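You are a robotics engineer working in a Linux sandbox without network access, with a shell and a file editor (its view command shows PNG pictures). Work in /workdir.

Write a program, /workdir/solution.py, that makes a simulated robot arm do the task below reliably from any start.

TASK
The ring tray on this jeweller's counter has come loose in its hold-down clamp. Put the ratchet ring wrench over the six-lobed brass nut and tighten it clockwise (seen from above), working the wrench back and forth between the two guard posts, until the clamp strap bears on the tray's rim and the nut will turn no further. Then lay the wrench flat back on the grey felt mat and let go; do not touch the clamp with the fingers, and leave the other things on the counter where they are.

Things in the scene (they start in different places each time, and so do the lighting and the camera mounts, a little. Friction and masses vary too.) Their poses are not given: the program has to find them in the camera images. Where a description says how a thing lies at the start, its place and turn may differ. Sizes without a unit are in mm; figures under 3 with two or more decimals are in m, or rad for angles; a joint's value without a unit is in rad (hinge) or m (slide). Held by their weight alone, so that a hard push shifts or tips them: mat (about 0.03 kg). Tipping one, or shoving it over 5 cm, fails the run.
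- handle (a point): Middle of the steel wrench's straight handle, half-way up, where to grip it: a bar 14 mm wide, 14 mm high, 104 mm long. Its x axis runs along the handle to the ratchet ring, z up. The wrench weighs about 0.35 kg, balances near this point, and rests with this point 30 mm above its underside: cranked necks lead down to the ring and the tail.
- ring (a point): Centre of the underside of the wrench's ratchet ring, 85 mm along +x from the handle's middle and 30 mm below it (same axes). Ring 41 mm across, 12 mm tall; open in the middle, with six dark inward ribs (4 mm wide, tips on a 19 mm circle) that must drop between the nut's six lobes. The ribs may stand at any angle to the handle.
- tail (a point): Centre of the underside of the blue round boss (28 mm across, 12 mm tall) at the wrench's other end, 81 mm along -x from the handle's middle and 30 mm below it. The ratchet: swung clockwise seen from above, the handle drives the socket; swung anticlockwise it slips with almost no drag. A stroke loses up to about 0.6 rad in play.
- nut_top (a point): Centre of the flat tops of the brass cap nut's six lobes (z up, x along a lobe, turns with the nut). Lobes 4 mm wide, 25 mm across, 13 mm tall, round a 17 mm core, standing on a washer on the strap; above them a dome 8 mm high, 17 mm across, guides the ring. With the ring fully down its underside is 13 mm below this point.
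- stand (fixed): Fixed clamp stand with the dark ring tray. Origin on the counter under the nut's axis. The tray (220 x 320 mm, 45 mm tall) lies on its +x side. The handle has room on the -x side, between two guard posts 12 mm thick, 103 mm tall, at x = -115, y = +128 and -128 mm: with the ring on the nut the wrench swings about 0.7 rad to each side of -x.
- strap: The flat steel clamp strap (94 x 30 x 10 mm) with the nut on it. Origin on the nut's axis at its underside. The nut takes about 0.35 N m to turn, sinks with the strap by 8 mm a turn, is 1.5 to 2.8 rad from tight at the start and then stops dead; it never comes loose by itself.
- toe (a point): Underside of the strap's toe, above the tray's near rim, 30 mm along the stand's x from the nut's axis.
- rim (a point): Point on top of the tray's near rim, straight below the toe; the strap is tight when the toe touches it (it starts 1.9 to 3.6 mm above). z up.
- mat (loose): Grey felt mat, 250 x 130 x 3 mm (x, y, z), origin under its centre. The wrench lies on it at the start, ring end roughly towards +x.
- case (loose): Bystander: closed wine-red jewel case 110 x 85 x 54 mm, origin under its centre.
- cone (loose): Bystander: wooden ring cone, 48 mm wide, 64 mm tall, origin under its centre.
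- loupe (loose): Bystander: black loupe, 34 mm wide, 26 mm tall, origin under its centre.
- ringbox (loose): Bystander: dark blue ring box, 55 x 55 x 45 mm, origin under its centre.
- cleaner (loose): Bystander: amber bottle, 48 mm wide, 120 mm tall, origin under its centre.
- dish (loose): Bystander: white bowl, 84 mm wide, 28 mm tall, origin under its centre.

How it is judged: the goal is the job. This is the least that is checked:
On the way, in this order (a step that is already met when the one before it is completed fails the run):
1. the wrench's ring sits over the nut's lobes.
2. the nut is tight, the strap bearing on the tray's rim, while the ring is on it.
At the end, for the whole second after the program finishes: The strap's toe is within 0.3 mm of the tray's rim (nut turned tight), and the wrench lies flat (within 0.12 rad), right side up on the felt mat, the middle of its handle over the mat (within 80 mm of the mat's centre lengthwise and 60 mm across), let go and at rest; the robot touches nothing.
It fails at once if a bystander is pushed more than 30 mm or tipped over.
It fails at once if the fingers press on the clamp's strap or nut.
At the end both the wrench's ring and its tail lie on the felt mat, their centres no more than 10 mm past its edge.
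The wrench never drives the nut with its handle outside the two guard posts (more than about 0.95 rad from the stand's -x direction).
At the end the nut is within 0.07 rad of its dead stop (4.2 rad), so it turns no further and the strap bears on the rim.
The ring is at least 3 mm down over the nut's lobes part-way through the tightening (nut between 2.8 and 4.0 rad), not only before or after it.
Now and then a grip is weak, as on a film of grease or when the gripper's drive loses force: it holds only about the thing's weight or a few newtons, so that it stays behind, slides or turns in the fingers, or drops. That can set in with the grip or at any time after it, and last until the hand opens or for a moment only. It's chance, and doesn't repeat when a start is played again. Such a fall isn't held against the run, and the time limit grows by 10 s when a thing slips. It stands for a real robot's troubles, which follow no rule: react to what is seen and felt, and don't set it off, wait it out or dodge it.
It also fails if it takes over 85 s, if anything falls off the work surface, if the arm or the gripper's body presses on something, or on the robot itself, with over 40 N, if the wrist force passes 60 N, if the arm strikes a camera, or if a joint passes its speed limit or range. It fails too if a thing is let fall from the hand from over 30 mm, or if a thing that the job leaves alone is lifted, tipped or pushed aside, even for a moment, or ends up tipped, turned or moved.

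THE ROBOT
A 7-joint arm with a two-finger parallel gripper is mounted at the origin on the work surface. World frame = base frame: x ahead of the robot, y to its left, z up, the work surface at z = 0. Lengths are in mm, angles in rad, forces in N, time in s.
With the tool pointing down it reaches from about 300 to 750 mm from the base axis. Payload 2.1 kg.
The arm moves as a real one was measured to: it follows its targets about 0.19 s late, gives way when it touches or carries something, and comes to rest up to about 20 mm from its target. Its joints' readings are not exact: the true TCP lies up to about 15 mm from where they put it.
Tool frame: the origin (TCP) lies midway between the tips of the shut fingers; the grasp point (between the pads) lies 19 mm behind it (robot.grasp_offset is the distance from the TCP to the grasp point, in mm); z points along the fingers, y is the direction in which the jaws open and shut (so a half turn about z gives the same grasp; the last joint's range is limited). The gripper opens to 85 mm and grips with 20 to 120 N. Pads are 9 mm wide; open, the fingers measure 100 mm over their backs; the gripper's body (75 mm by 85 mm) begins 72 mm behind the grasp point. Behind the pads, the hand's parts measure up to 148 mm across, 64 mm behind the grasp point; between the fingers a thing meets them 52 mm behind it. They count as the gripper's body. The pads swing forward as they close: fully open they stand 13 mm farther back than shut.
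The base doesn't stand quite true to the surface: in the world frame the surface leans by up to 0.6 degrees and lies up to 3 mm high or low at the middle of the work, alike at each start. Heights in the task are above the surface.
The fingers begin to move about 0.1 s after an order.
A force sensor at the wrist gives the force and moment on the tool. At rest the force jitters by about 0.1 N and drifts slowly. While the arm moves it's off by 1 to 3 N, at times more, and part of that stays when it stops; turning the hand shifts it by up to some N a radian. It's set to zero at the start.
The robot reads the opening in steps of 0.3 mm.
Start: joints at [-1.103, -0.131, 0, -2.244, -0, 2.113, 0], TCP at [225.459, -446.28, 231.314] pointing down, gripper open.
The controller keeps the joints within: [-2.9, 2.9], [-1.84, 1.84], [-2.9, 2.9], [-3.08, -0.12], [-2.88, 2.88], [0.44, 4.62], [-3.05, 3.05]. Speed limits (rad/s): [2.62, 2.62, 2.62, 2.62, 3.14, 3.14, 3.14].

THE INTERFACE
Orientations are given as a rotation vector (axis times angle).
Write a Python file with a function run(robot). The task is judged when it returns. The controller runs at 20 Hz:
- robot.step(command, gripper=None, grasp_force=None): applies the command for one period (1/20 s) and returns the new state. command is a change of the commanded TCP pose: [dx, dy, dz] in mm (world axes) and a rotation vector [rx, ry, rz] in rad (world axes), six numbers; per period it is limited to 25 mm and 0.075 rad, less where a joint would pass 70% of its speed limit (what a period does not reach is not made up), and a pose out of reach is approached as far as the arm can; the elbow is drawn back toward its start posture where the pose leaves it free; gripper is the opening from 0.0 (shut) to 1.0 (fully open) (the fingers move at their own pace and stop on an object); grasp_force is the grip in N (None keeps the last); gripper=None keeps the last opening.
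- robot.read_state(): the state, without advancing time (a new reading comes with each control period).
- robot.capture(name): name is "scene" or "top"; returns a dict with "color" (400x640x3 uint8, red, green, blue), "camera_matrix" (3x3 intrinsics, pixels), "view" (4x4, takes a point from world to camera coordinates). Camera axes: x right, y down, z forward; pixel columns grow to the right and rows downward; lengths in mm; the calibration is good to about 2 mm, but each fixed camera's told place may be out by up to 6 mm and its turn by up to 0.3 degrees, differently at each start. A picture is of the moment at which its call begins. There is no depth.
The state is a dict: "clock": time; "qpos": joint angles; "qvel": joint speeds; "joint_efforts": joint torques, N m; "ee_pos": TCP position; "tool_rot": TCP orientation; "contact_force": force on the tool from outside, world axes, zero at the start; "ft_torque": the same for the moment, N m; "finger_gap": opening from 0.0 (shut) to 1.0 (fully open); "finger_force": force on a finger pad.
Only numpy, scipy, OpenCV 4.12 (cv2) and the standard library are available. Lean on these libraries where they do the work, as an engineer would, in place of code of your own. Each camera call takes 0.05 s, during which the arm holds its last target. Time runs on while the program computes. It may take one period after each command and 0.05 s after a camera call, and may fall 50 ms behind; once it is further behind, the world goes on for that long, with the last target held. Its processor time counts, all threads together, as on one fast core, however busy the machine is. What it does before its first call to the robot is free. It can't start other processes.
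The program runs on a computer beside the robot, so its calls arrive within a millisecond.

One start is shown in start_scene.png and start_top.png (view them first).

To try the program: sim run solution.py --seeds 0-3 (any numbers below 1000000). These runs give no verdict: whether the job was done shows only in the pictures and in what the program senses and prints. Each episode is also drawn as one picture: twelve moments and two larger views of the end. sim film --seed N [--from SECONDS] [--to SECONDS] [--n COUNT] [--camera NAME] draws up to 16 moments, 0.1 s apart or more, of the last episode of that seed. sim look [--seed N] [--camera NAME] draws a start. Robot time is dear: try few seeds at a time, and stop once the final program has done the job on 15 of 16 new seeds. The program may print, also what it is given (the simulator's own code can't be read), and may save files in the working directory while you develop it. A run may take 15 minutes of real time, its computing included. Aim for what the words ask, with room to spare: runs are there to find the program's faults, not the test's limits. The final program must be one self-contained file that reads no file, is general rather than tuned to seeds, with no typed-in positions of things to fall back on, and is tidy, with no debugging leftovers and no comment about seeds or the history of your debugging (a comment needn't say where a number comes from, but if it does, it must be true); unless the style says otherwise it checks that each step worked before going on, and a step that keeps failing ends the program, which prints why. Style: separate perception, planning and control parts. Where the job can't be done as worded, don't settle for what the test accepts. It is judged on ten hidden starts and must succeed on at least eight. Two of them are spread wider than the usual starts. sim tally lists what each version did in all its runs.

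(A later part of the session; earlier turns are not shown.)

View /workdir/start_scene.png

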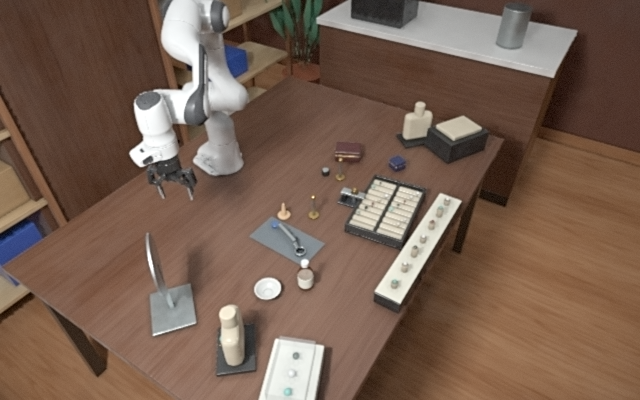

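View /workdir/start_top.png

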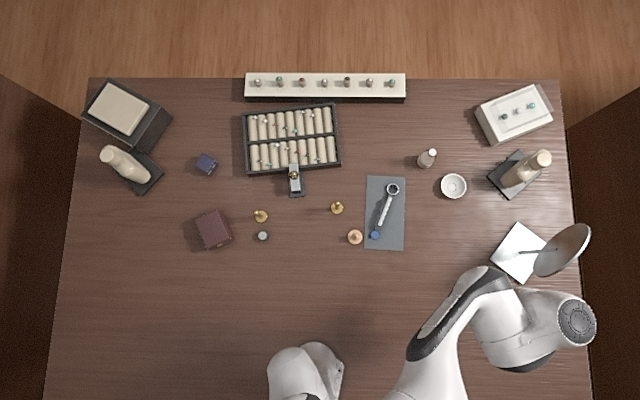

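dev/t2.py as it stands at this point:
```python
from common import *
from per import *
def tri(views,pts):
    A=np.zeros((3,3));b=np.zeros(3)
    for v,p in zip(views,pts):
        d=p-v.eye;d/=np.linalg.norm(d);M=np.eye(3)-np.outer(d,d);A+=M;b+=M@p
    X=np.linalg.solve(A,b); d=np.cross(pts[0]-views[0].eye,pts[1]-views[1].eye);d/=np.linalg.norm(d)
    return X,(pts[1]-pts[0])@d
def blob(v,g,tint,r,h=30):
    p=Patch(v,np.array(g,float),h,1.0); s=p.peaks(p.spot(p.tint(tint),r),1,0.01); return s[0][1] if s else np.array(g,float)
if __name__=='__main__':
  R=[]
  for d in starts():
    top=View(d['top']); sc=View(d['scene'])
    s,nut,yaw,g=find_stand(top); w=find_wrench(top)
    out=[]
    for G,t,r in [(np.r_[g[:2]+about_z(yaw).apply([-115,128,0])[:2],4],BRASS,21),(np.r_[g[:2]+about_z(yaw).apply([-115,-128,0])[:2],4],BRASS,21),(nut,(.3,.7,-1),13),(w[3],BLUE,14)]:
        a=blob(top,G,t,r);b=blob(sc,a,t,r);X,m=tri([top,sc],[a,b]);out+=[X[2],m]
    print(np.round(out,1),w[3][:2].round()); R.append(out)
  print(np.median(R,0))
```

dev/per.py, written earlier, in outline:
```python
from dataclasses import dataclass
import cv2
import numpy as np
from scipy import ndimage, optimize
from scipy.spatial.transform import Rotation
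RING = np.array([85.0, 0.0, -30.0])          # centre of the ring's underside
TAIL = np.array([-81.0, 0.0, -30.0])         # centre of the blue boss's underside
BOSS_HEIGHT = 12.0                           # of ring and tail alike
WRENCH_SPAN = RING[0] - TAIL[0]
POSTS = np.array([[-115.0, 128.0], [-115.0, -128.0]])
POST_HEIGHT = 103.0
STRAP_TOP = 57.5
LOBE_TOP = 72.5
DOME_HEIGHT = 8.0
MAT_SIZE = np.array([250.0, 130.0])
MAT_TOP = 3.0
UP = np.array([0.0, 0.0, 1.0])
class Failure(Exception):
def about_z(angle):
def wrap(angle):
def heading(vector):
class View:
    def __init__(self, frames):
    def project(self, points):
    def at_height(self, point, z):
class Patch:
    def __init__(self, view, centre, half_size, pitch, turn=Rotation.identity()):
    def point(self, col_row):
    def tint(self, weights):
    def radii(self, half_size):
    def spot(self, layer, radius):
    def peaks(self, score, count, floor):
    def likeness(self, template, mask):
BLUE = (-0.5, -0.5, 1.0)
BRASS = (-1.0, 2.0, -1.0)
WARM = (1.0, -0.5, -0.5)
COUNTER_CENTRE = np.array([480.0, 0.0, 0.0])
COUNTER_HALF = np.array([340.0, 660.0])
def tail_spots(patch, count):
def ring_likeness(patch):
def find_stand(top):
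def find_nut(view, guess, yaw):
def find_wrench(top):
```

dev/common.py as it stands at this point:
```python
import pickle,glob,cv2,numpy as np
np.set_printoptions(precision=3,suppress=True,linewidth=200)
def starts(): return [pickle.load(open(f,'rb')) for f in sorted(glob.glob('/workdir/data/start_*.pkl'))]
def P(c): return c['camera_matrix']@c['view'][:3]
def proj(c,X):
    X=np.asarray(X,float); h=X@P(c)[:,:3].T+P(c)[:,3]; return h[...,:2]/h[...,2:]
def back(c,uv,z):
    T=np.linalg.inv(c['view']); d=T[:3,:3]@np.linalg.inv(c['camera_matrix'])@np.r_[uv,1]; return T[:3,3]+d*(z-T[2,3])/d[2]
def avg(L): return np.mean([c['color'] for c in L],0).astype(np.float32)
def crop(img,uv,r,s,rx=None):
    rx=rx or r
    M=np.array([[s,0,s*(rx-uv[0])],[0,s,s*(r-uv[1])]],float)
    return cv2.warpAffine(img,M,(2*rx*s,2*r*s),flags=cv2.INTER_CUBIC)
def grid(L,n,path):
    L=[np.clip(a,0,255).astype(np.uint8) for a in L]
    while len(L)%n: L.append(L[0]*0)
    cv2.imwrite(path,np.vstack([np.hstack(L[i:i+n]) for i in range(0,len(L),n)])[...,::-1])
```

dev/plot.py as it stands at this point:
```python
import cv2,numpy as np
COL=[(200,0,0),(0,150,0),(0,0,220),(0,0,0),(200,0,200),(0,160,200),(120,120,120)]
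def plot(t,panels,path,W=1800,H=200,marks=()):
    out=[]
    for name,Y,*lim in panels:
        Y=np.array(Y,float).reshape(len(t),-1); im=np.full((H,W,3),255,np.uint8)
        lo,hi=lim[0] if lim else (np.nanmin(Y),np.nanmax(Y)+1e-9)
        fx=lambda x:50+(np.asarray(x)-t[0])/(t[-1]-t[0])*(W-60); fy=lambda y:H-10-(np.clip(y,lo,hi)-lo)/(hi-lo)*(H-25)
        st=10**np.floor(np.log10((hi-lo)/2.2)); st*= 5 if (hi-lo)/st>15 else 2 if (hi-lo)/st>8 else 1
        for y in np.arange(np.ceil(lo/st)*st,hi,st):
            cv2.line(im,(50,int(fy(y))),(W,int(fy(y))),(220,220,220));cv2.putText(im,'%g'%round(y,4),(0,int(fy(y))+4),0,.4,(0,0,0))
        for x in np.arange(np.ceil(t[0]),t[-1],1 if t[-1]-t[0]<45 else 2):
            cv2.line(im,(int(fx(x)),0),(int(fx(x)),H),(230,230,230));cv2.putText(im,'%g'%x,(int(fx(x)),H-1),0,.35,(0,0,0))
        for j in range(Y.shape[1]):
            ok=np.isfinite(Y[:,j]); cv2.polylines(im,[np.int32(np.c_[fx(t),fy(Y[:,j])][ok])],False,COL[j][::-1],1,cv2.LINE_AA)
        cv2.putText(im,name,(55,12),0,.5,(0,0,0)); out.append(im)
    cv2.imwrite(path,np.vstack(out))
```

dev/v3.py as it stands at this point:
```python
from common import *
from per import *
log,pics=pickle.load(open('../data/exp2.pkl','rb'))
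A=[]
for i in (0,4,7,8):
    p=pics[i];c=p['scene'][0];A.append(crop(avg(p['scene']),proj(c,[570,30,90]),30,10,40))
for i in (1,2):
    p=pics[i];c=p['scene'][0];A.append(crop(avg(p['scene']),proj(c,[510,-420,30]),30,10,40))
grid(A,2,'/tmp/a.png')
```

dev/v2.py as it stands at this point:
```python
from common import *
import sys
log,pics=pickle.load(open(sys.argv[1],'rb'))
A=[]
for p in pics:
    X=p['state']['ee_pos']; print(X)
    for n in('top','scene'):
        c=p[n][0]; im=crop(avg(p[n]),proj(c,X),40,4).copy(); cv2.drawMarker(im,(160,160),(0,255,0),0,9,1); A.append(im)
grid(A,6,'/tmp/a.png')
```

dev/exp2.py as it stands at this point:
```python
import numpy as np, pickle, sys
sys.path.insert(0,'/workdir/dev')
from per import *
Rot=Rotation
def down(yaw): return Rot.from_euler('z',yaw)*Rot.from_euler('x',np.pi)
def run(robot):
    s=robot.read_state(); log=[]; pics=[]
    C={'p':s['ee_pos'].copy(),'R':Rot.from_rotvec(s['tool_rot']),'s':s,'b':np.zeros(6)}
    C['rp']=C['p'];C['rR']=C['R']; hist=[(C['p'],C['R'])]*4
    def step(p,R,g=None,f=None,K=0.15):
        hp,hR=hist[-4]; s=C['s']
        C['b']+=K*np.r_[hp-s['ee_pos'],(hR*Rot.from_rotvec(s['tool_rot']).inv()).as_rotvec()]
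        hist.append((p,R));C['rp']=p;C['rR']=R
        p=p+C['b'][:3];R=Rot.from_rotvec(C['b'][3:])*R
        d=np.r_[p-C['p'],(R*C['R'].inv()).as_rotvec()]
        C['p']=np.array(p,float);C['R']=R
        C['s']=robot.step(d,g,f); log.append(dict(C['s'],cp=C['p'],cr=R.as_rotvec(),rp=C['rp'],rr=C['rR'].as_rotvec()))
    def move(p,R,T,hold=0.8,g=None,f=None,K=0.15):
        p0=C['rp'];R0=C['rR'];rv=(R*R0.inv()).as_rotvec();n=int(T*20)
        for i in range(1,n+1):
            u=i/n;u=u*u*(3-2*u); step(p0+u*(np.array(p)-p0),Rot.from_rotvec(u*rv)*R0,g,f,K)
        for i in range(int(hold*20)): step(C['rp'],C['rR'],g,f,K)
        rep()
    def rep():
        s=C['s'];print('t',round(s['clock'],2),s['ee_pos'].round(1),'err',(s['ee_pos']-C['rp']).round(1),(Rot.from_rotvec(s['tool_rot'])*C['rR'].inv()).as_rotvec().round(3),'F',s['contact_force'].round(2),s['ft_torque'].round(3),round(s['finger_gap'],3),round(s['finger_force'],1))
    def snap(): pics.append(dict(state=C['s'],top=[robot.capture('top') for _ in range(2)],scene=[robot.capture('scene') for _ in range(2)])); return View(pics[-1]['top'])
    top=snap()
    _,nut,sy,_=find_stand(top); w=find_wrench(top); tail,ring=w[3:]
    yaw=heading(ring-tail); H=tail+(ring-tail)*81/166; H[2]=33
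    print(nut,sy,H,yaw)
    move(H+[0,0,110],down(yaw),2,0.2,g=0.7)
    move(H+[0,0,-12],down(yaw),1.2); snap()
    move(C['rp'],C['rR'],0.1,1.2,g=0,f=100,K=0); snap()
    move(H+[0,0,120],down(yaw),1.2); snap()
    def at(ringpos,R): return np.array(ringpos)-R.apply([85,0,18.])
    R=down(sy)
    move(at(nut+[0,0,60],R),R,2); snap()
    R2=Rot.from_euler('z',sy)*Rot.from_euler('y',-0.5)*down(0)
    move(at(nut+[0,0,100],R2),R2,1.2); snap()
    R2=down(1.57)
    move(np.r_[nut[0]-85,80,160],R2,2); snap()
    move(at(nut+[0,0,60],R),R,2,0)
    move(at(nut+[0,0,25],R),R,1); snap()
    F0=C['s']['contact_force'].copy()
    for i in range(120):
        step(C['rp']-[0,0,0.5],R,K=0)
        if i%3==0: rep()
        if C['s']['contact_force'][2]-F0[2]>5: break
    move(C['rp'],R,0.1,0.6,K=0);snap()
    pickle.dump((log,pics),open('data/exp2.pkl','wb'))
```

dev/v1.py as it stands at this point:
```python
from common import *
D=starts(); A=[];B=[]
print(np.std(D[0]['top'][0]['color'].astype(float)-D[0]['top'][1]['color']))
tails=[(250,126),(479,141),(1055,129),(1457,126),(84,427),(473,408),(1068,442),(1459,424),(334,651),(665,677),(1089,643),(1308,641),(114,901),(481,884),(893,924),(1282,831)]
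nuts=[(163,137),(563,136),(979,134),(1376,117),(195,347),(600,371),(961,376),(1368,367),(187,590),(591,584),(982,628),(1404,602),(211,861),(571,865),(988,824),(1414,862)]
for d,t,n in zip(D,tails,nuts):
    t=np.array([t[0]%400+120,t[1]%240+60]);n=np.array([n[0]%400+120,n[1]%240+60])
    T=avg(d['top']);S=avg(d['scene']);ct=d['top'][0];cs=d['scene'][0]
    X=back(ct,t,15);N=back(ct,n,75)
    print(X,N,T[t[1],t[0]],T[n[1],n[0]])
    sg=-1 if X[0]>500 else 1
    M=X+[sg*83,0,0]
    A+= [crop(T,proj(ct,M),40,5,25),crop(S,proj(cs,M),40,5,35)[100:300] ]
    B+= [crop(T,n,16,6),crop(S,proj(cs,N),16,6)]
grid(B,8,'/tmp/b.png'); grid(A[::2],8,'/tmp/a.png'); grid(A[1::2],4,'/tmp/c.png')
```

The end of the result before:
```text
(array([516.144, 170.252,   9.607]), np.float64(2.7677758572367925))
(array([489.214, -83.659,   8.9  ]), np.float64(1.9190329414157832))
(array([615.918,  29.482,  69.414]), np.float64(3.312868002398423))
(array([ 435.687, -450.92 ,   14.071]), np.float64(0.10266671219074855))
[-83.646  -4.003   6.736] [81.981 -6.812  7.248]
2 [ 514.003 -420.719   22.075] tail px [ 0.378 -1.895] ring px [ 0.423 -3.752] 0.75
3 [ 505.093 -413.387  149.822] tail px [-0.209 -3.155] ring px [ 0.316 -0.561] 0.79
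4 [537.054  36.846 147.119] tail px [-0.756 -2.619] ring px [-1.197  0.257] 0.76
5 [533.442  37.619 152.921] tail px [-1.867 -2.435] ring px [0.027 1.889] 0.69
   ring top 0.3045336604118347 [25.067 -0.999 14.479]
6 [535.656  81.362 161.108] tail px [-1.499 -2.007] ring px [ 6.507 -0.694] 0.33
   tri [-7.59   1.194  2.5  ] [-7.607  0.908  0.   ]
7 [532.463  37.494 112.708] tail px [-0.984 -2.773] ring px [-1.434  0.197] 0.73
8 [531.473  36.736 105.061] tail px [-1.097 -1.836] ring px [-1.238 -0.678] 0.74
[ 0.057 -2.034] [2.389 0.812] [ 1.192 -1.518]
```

```bash
cd /workdir/dev; cat > t4.py <<'E'
from t2 import *
def ring_fit(view,guess,turn=Rotation.identity(),half=20,dbg=False):
    patch=Patch(view,guess,half+22,1.0,turn)
    ray=turn.inv().apply(guess-view.eye); 
    drop=-ray[:2]/abs(ray[2])*BOSS_HEIGHT
    y,x=np.mgrid[-22:23,-22:23].astype(np.float32)
    r=np.hypot(x,y); r2=np.hypot(x-drop[0],y-drop[1])
    mask=r<20
    blur=lambda a:cv2.GaussianBlur(np.float32(a),(0,0),2.0)
    socket=blur(r<RS); through=blur((r<10.5)&(r2<10.5))
    B=np.stack([np.ones(mask.sum()),(x/20)[mask],(y/20)[mask],through[mask],-socket[mask]],1)
    Q,Rr=np.linalg.qr(B); Q*=np.sign(np.diag(Rr))
    def corr(img,v):
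        k=np.zeros_like(r);k[mask]=v;return cv2.filter2D(img,-1,k)
    g=patch.grey-patch.grey.mean()
    c=[corr(g,q) for q in Q.T]
    var=corr(g*g,1)-sum(a*a for a in c[:-1])
    score=c[-1]/np.sqrt(np.maximum(var,0)+mask.sum()*9)
    score[:22]=score[-22:]=0;score[:,:22]=score[:,-22:]=0
    return patch.peaks(score,2,0)
RS=14.5
if __name__=='__main__':
  A=[]
  for d in starts():
    top=View(d['top']); sc=View(d['scene']); w=find_wrench(top)
    t=blob(top,w[3],BLUE,14); r=ring_fit(top,w[4])[0]
    ts=blob(sc,t-[0,0,3],BLUE,14); rs=ring_fit(sc,r[1]+ts-t+[0,0,3])
    print(round(r[0],2),(r[1]-w[4])[:2],round(np.linalg.norm(r[1]-t),1),[round(a[0],2) for a in rs],((rs[0][1]-ts)-(r[1]-t))[:2])
    im=crop(sc.image,sc.project(rs[0][1]),12,10).copy();cv2.drawMarker(im,(120,120),(0,255,0),0,9,1);A.append(im)
  log,pics=pickle.load(open('../data/exp2.pkl','rb'))
  gt=np.array([-83.6,0,6.7]);gr=np.array([82,0,7.2])
  for i,p in enumerate(pics):
    if i<2: continue
    s=p['state'];R=Rotation.from_rotvec(s['tool_rot']);T=s['ee_pos']+R.apply(gt);Rg=s['ee_pos']+R.apply(gr)
    sc=View(p['scene']);b=blob(sc,T-[0,0,3],BLUE,14); k=ring_fit(sc,Rg,R)
    print(i,'tail px',sc.project(b)-sc.project(T-[0,0,3]),'ring px',sc.project(k[0][1])-sc.project(Rg),round(k[0][0],2))
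    im=crop(sc.image,sc.project(k[0][1]),12,10).copy();cv2.drawMarker(im,(120,120),(0,255,0),0,9,1);A.append(im)
  grid(A,8,'/tmp/a.png')
E
python3 t4.py
```

View /tmp/a.png

```text
0.85 [ 0.414 -0.199] 163.3 [0.91, 0.5] [-7.173  5.186]
0.95 [ 0.12  -0.255] 165.1 [0.78, 0.63] [-8.898  6.847]
0.83 [-0.276 -0.48 ] 162.4 [0.88, 0.58] [-5.794  6.559]
0.83 [-0.19  -0.385] 164.9 [0.79, 0.5] [-2.674  4.611]
0.89 [0.214 0.113] 166.6 [0.82, 0.61] [-3.518  7.079]
0.86 [-0.071 -0.266] 162.6 [0.85, 0.49] [-1.215  3.809]
0.91 [ 0.24  -0.149] 165.7 [0.87, 0.54] [-3.602  2.843]
0.87 [-0.001 -0.266] 165.7 [0.91, 0.57] [-5.731  7.577]
0.9 [-0.238  0.013] 165.7 [0.91, 0.41] [-2.454  5.438]
0.88 [ 0.005 -0.013] 165.5 [0.87, 0.33] [-0.956  4.851]
0.91 [ 0.055 -0.036] 166.3 [0.91, 0.5] [-2.355  4.19 ]
0.83 [-0.143 -0.203] 165.6 [0.83, 0.71] [-3.742  5.714]
0.91 [0.026 0.341] 167.0 [0.81, 0.15] [-1.162 -2.66 ]
0.26 [-17.065 -19.519] 174.1 [0.34, 0.3] [-5.769  3.378]
0.89 [-0.069  0.215] 166.7 [0.8, 0.31] [-4.726  6.813]
0.91 [-0.283  0.223] 164.5 [0.78, 0.23] [-3.959  4.484]
2 tail px [ 0.362 -1.889] ring px [ 0.273 -3.86 ] 0.91
3 tail px [-0.219 -3.149] ring px [ 0.264 -0.559] 0.89
4 tail px [-0.761 -2.617] ring px [-1.303  0.217] 0.9
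5 tail px [-1.874 -2.43 ] ring px [-0.114  2.065] 0.9
6 tail px [-1.507 -2.   ] ring px [-2.346 -3.812] 0.56
7 tail px [-0.985 -2.764] ring px [-1.488  0.22 ] 0.91
8 tail px [-1.101 -1.833] ring px [-1.218 -0.689] 0.9
```

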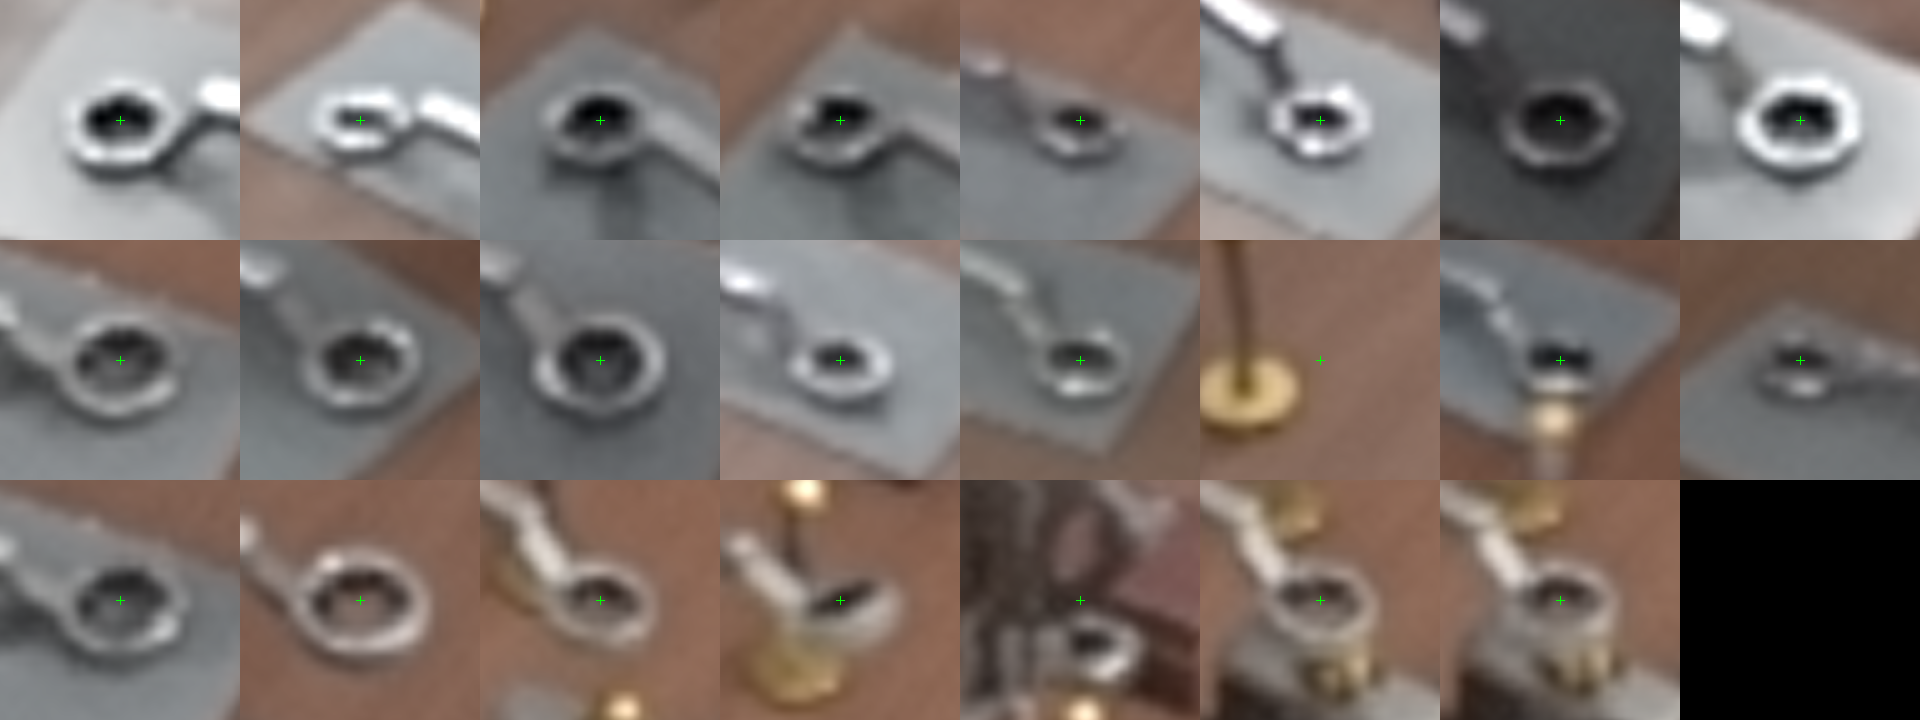

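```bash
cd /workdir; python3 - <<'E'
s=open('dev/exp2.py').read()
head=s[:s.index("    move(H+[0,0,110]")]
head=head.replace("""        C['b']+=K*np.r_[hp-s['ee_pos'],(hR*Rot.from_rotvec(s['tool_rot']).inv()).as_rotvec()]
""","""        e=np.r_[hp-s['ee_pos'],(hR*Rot.from_rotvec(s['tool_rot']).inv()).as_rotvec()]
        v=np.linalg.norm(p-hist[-6][0])/0.3+100*(R*hist[-6][1].inv()).magnitude()/0.3
        C['b']+=K*e/(1+(v/40)**2)
        b=C['b']+0.6*e*(np.array(K)>0)
""").replace("p=p+C['b'][:3];R=Rot.from_rotvec(C['b'][3:])*R","p=p+b[:3];R=Rot.from_rotvec(b[3:])*R").replace("*4\n","*6\n").replace("K=0.15","K=0.2").replace("from per import *","from per import *\nfrom t4 import ring_fit")
body='''    move(H+[0,0,110],down(yaw),2,0.0,g=0.7)
    move(H+[0,0,0],down(yaw),1.0,0.4)
    F0=np.mean([l['contact_force'] for l in log[-4:]],0)
    for i in range(120):
        step(C['rp']-[0,0,1.2],C['rR'])
        if C['s']['contact_force'][2]-F0[2]>3: break
    rep(); z=C['s']['ee_pos'][2]
    move(np.r_[H[:2],z+18],C['rR'],0.4,0.6); snap()
    move(C['rp'],C['rR'],0.1,1.0,g=0,f=120); snap()
    s=C['s'];g=Rot.from_rotvec(s['tool_rot']).inv().apply(ring-s['ee_pos']);g[1]=0;g[2]=s['ee_pos'][2]-z+6-12;print(g)
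    move(H+[0,0,20],down(yaw),0.8); snap()
    move(H+[0,0,120],down(yaw),1.2); snap()
    def at(ringpos,R): return np.array(ringpos)-R.apply(g)
    R=down(sy)
    for tilt,yw in((0.3,0),(0.2,-0.5),(0.35,-0.5)):
        R2=Rot.from_euler('z',sy+yw)*Rot.from_euler('y',-tilt)*down(0)
        move(at(nut+[-40,60,100],R2),R2,2 if yw==0 else 1); v=snap()
        s=C['s'];Rm=Rot.from_rotvec(s['tool_rot']);X=s['ee_pos']+Rm.apply(g);k=ring_fit(v,X,Rm);print('ring top',k[0][0],k[0][1]-X)
    e=k[0][1]-X;e[2]=0
    move(at(nut-e+[0,0,45],R),R,1.5,1.0); snap()
    F0=np.mean([l['contact_force'] for l in log[-4:]],0)
    for i in range(120):
        step(C['rp']-[0,0,0.7],R,K=np.array([.2,.2,0.0001,.2,.2,.2]))
        if C['s']['contact_force'][2]-F0[2]>3.5: break
    move(C['rp'],R,0.1,0.6,K=0);snap()
    move(C['rp']+[0,0,40],R,0.8);snap()
    pickle.dump((log,pics),open('data/exp3.pkl','wb'))
'''
open('dev/exp3.py','w').write(head+body)
E
sim run dev/exp3.py --seeds 7; cd dev; python3 v2.py ../data/exp3.pkl >/dev/null; cat > pl.py <<'E'
from common import *
from plot import plot
import sys
from scipy.spatial.transform import Rotation as Rot
log,_=pickle.load(open(sys.argv[1],'rb'))
g=lambda k:np.array([l[k] for l in log]); t=g('clock')
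rp=g('rp');rp=np.r_[rp[:3],rp[:-3]]
plot(t,[('z',g('ee_pos')[:,2]),('err',g('ee_pos')-rp,(-10,10)),('cmd-ref',g('cp')-g('rp')),('gap',np.c_[g('finger_gap'),g('finger_force')/200]),('F',g('contact_force')),('T',g('ft_torque'),(-.6,.6))],'/tmp/b.png')
E
python3 pl.py ../data/exp3.pkl
```

View /tmp/a.png

View /tmp/b.png

```text
seed 7: ran (28.35 s, 0.05 s of it while the program computed)
  peaks (forces smoothed over 0.04 s; joint_speed as a share of its limit): {'wrist_N': 4.82, 'joint_speed': 0.39}
  printed:
    [614.511  28.49   72.5  ] -0.1044629737303957 [ 509.331 -417.005   33.   ] 0.4268819911911518
    t 2.2 [ 503.1 -414.8  141.8] err [-6.3  2.2 -1.2] [ 0.002 -0.01  -0.045] F [-0.54 -0.04 -1.1 ] [-0.009  0.058  0.016] 0.698 0.0
    t 3.6 [ 510.9 -417.8   31.1] err [ 1.6 -0.8 -1.9] [ 0.003  0.004 -0.001] F [-0.84  0.56 -0.14] [-0.011  0.073  0.014] 0.698 0.0
    t 4.85 [ 506.8 -415.5    6. ] err [-2.6  1.5  3. ] [-0.001  0.001  0.   ] F [-2.21  2.12  6.58] [ 0.397  0.427 -0.009] 0.698 3.5
    t 5.85 [ 511.4 -418.6   25.8] err [ 2.1 -1.6  1.8] [-0.002 -0.003  0.   ] F [-0.51  0.02  0.47] [-0.004  0.074 -0.002] 0.698 0.0
    t 7.15 [ 509.8 -417.9   24.9] err [ 0.5 -0.9  0.8] [-0.001 -0.    -0.   ] F [-1.23 -0.17  3.6 ] [-0.111  0.231 -0.002] 0.102 121.6
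    [84.747  0.    12.842]
    t 8.95 [ 504.9 -413.5   51.9] err [-4.4  3.5 -1.1] [ 0.006  0.007 -0.   ] F [-0.53 -0.02 -3.14] [-0.05   0.122  0.005] 0.102 120.9
    t 11.15 [ 510.  -417.7  152.7] err [ 0.7 -0.7 -0.3] [-0.001 -0.    -0.   ] F [-0.42  0.25 -2.97] [-0.027  0.118  0.007] 0.102 120.9
    t 14.15 [487.9  98.7 159. ] err [-2.3  1.4 -0.7] [-0.     0.002  0.002] F [-0.7   0.32 -3.01] [0.157 0.778 0.015] 0.102 120.9
    ring top 0.7755835013649098 [-8.836  0.293 -2.706]
    t 16.15 [504.4 138.9 167. ] err [ 0.3  1.7 -1.2] [0.002 0.    0.002] F [-0.26  0.59 -2.85] [0.359 0.417 0.003] 0.102 120.9
    ring top 0.8241303099243715 [-8.129  0.575 -1.419]
    t 18.15 [504.5 136.  155.6] err [-0.9 -0.3  0.1] [-0.001 -0.    -0.001] F [-0.65  0.43 -3.05] [0.529 0.696 0.   ] 0.102 120.9
    ring top 0.7575226817215331 [-8.863  0.806 -2.833]
    t 20.85 [538.9  36.3 130. ] err [-0.1 -0.2 -0.3] [-0.    -0.001  0.   ] F [-0.16  0.19 -2.9 ] [0.042 0.082 0.004] 0.102 120.8
    t 25.0 [539.8  36.7  93.7] err [0.7 0.2 8.8] [ 0.    -0.004  0.001] F [-1.67  0.65  1.56] [0.172 0.156 0.03 ] 0.102 121.4
    t 26.8 [538.7  36.7 125.8] err [-0.4  0.2  1. ] [ 0.001 -0.002  0.001] F [-0.11  0.33 -3.33] [0.036 0.082 0.004] 0.102 120.9
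seed 7 drawn, picture: /workdir/pics/film_19_7.png
1 run
```

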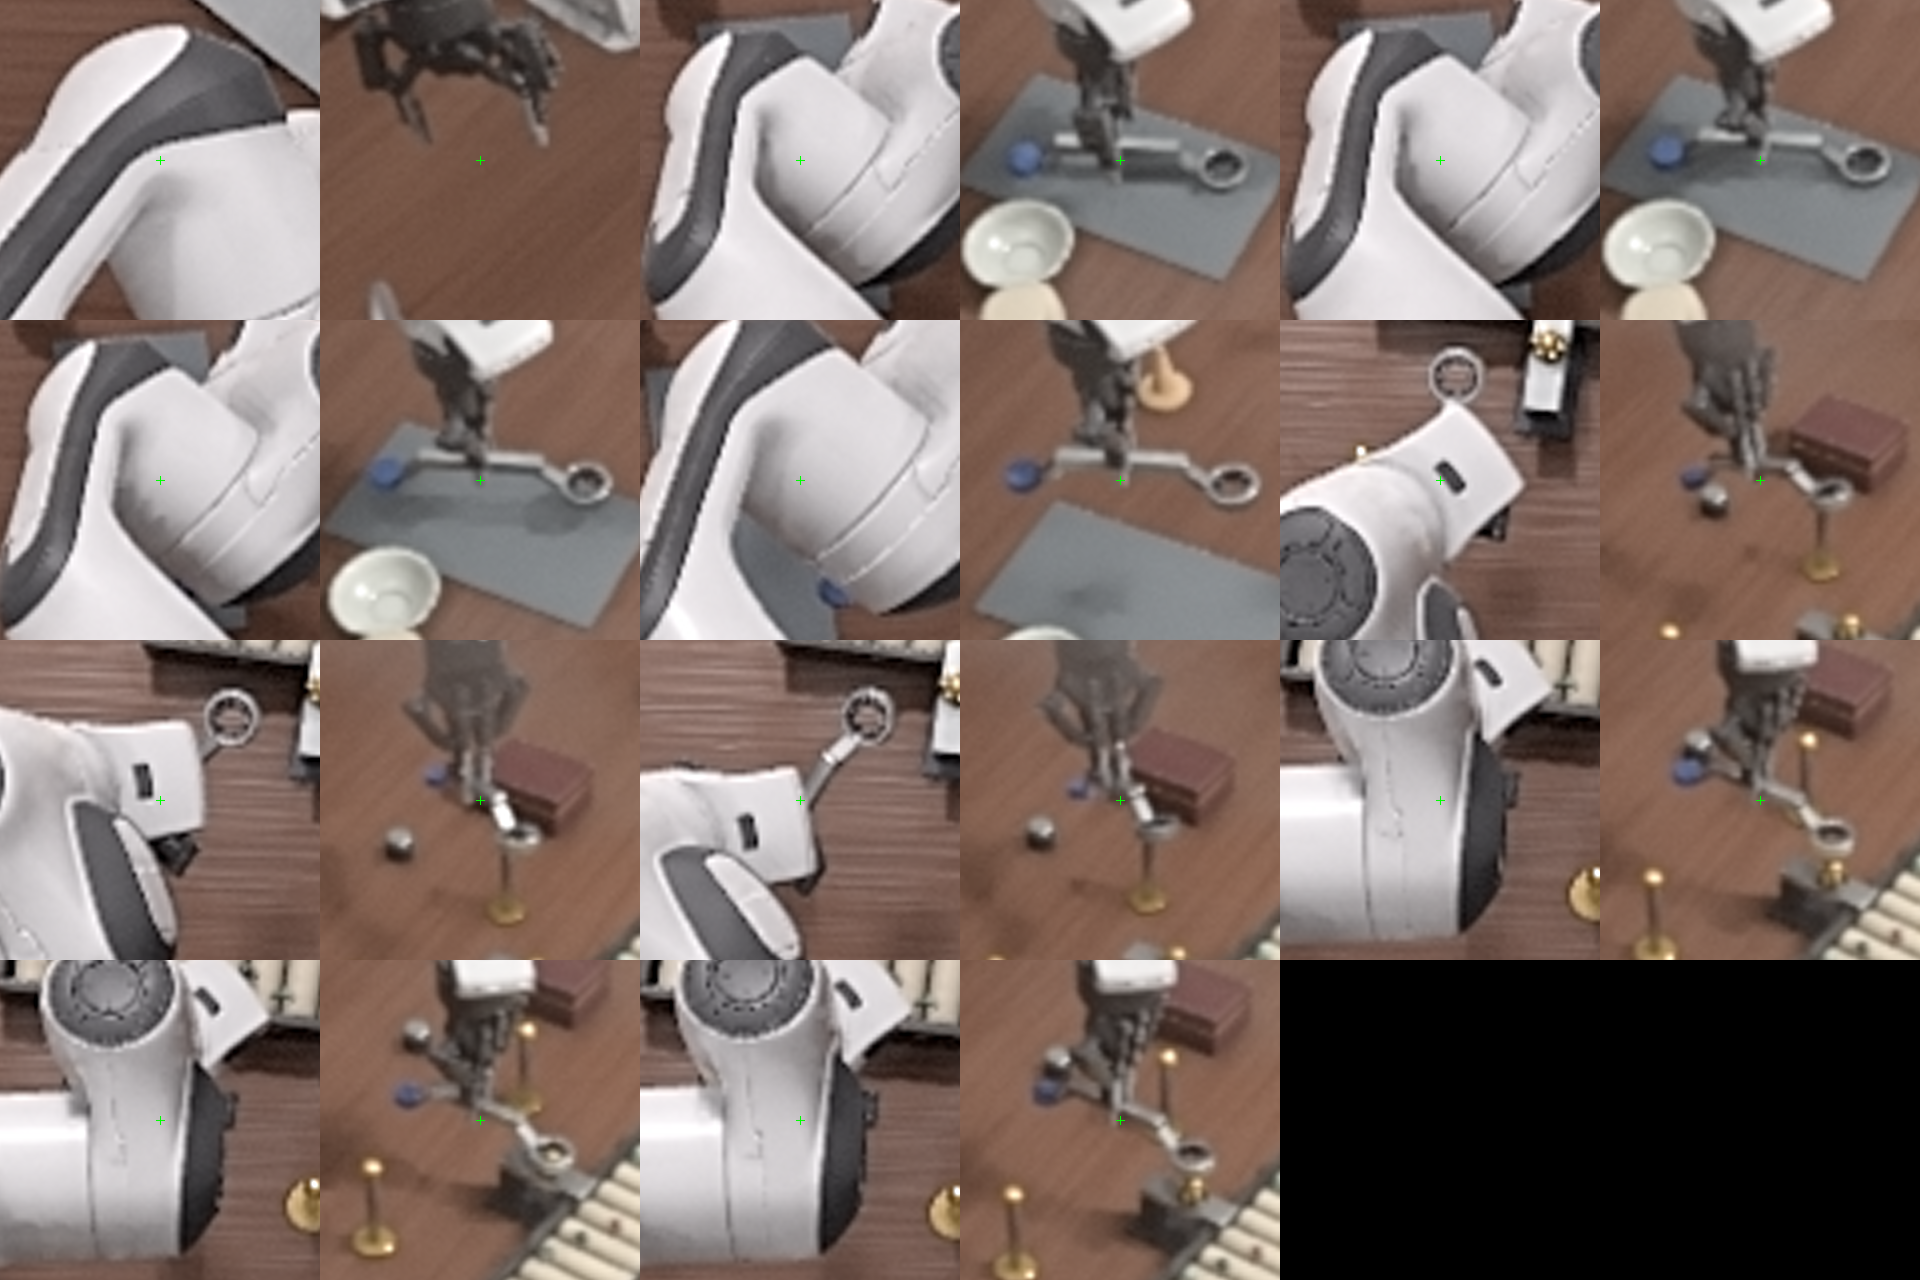

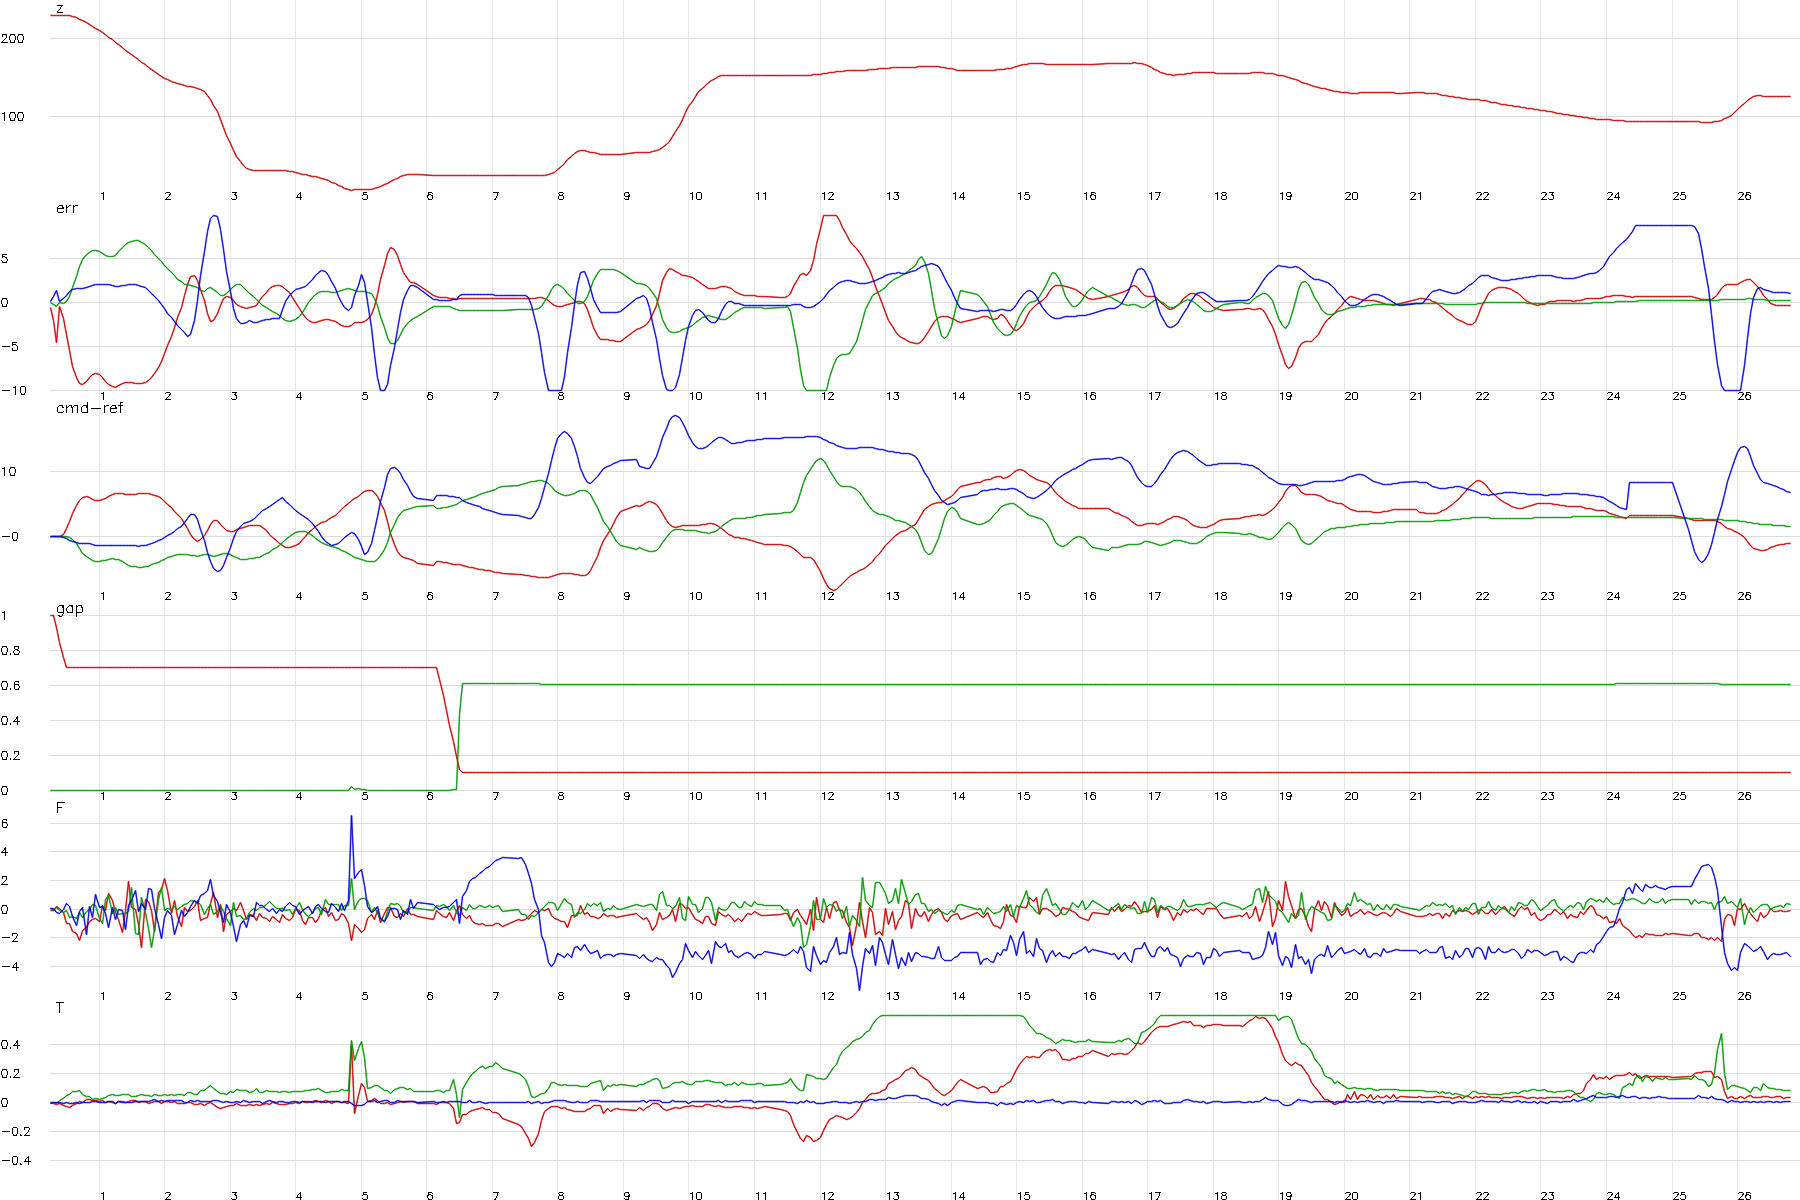

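```bash
cd /workdir/dev; cat > t5.py <<'E'
from t4 import *
log,pics=pickle.load(open('../data/exp3.pkl','rb'))
gt=np.array([-81.3,0,1]);gr=np.array([84.7,0,1])
for i,p in enumerate(pics):
    if i<1: continue
    s=p['state'];R=Rotation.from_rotvec(s['tool_rot']);T=s['ee_pos']+R.apply(gt)-[0,0,9];Rg=s['ee_pos']+R.apply(gr)-[0,0,9]
    sc=View(p['scene']);b=blob(sc,T-[0,0,6],BLUE,14); k=ring_fit(sc,Rg,R)
    print(i,s['clock'],'tail px',sc.project(b)-sc.project(T-[0,0,6]),'ring px',sc.project(k[0][1])-sc.project(Rg),round(k[0][0],2))
E
python3 t5.py; python3 pl.py ../data/exp2.pkl
```

View /tmp/b.png

```text
1 5.85 tail px [-0.312 -1.2  ] ring px [-0.033 -2.202] 0.92
2 7.15 tail px [ 0.505 -2.687] ring px [ 0.338 -3.271] 0.91
3 8.95 tail px [-0.076 -3.047] ring px [ 0.225 -3.115] 0.9
4 11.15 tail px [ 0.244 -3.118] ring px [ 0.563 -2.871] 0.89
5 14.15 tail px [-0.792 -2.369] ring px [-0.813 -1.129] 0.78
6 16.15 tail px [-1.503 -2.034] ring px [-1.34  -1.182] 0.7
7 18.15 tail px [-1.328 -1.843] ring px [-0.683 -0.928] 0.57
8 20.85 tail px [-0.846 -2.39 ] ring px [-1.015 -1.533] 0.87
9 25.0 tail px [-0.94 -2.11] ring px [-0.686 -2.286] 0.79
10 26.8 tail px [-0.82 -2.72] ring px [-1.022 -1.645] 0.85
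```

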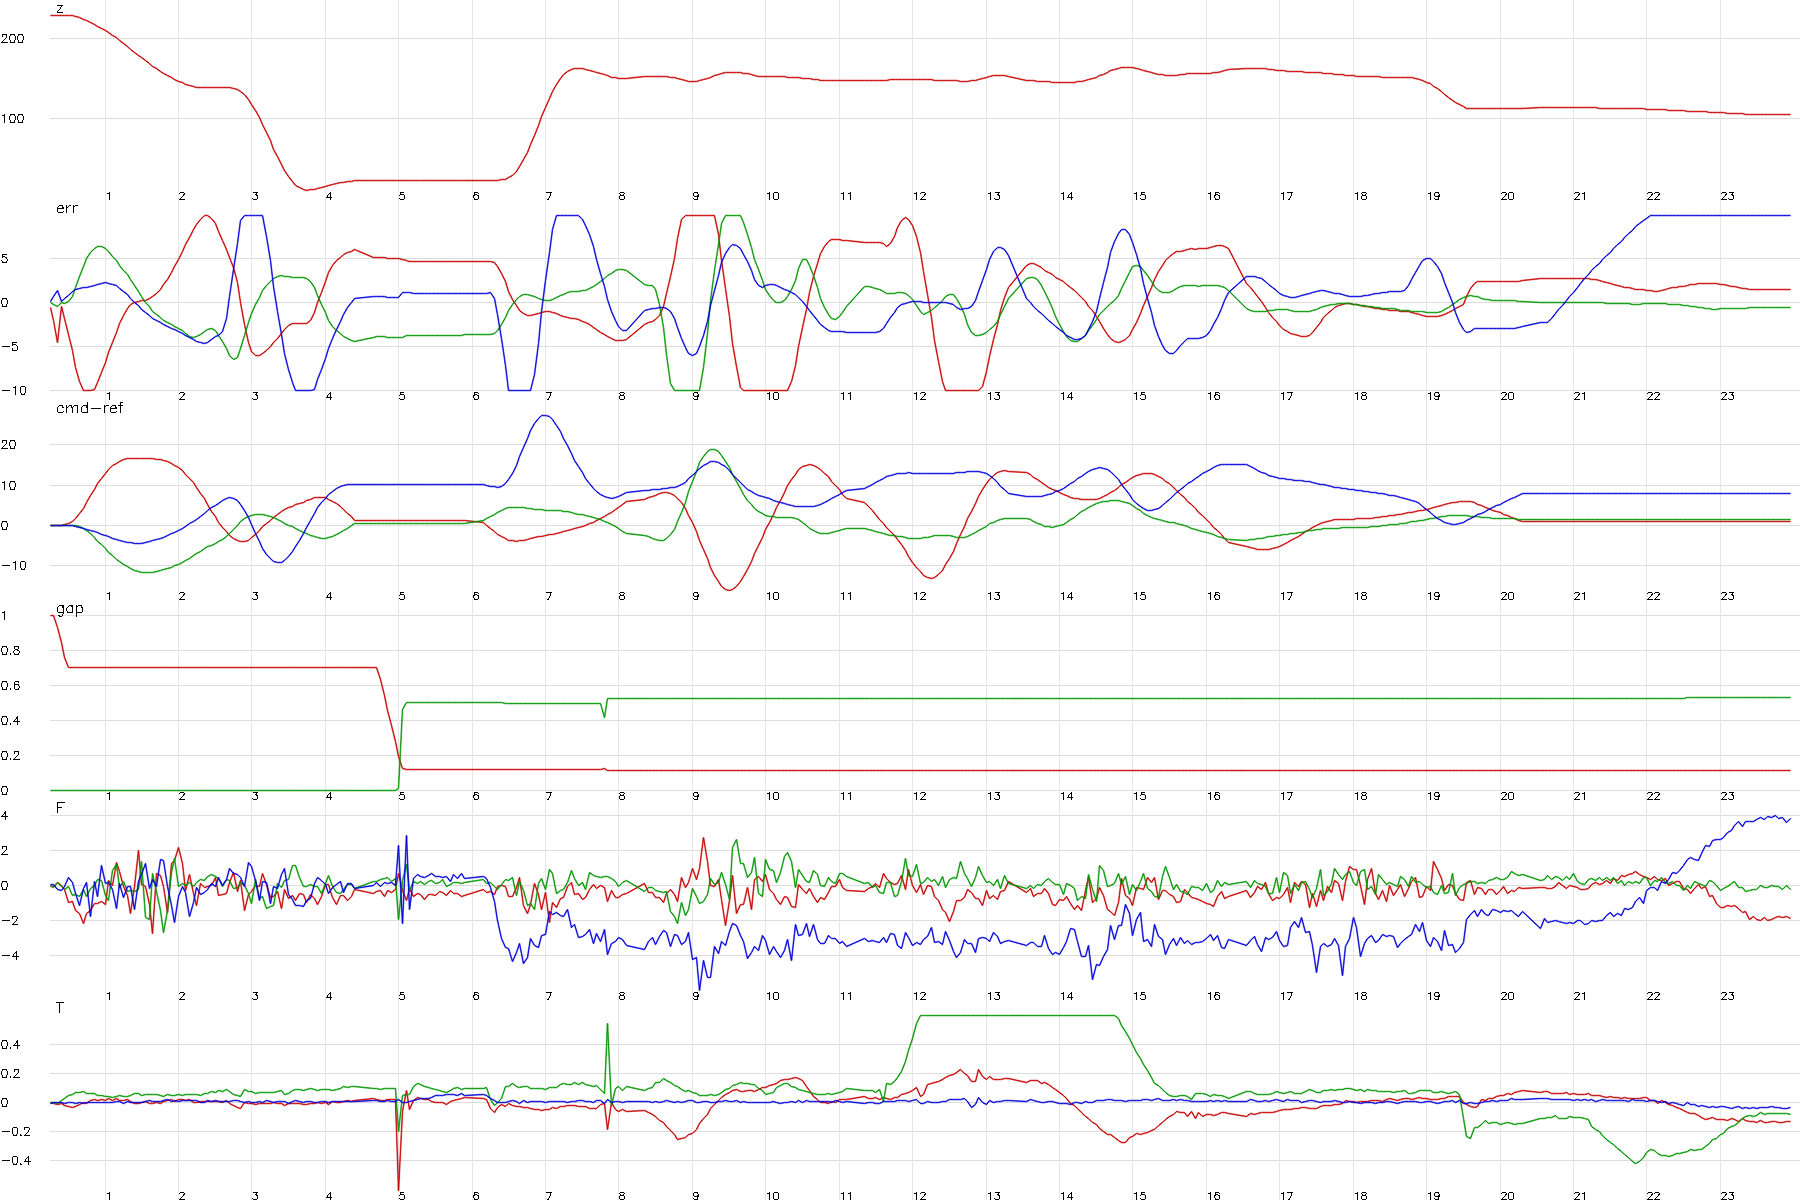

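```bash
cd /workdir/dev; cat > t6.py <<'E'
import t4
from t4 import *
D=starts()
for RS in (13,14.5,16):
  t4.RS=RS;O=[]
  for i,d in enumerate(D):
    if i==13: continue
    top=View(d['top']); sc=View(d['scene']); w=find_wrench(top);s,nut,yaw,g=find_stand(top)
    f=[]
    for sy in (128,-128):
        a=blob(top,np.r_[g[:2]+about_z(yaw).apply([-115,sy,0])[:2],4],BRASS,21);b=blob(sc,a,BRASS,21);f.append(sc.project(b)-sc.project(a))
    sh=np.mean(f,0); sc.matrix=np.array([[1,0,sh[0]],[0,1,sh[1]],[0,0,1]])@sc.matrix
    t=blob(top,w[3],BLUE,14); sr,r=ring_fit(top,w[4])[0]
    ts=blob(sc,t,BLUE,14); ss,rs=ring_fit(sc,r)[0]
    a,b=tri([top,sc],[r,rs]),tri([top,sc],[t,ts])
    O.append([a[0][2],b[0][2],a[0][2]-b[0][2],a[1],b[1],sr,ss,r[1],*(f[0]-f[1])])
  O=np.array(O); 
  if RS==14.5: print(O)
  print(RS,O.mean(0),O.std(0))
E
python3 t6.py
```

```text
13 [17.565  8.928  8.638 -0.126 -0.368  0.81   0.901 10.567 -0.079 -0.14 ] [  4.139   3.339   1.819   1.718   1.786   0.036   0.041 296.874   0.141   0.177]
[[  10.269    0.391    9.878   -1.026    1.473    0.846    0.915 -233.948   -0.025    0.009]
 [  25.134   13.984   11.15    -1.238   -0.323    0.946    0.77   376.208    0.037   -0.039]
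 [  19.093   10.1      8.992    1.       0.792    0.834    0.882 -195.465   -0.1      0.061]
 [  16.409    9.449    6.961    1.347    0.388    0.833    0.796 -194.268   -0.07     0.016]
 [  22.455   12.52     9.935    0.401   -1.652    0.889    0.819  397.571   -0.173   -0.076]
 [  16.538   10.39     6.148   -3.342   -5.331    0.865    0.849  316.061   -0.065   -0.415]
 [  15.952    9.28     6.672    0.848    2.372    0.907    0.873 -277.176   -0.234   -0.496]
 [  20.572    9.46    11.112   -1.945   -1.79     0.871    0.906 -225.219   -0.242   -0.229]
 [  17.357   10.23     7.128   -0.284   -1.045    0.898    0.915 -381.864    0.083    0.009]
 [  11.838    5.118    6.72     3.203    1.61     0.885    0.874 -266.184   -0.158   -0.03 ]
 [  13.216    6.656    6.56    -0.347   -0.947    0.913    0.909 -313.927   -0.096   -0.09 ]
 [  20.205   10.894    9.31     0.739   -0.441    0.829    0.826  256.132   -0.395   -0.412]
 [   9.677    5.507    4.169   -2.052   -1.315    0.912    0.809  222.486   -0.008   -0.013]
 [  17.765    7.458   10.307    1.139    0.108    0.895    0.805  312.358    0.12    -0.313]
 [  20.29    12.48     7.809    1.396    0.58     0.914    0.778  367.551    0.132   -0.08 ]]
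14.5 [17.118  8.928  8.19  -0.011 -0.368  0.882  0.848 10.688 -0.079 -0.14 ] [  4.291   3.339   1.997   1.627   1.786   0.034   0.05  296.535   0.141   0.177]
16 [16.96   8.928  8.032  0.041 -0.368  0.863  0.771 10.783 -0.079 -0.14 ] [  4.374   3.339   2.107   1.604   1.786   0.031   0.056 296.417   0.141   0.177]
```

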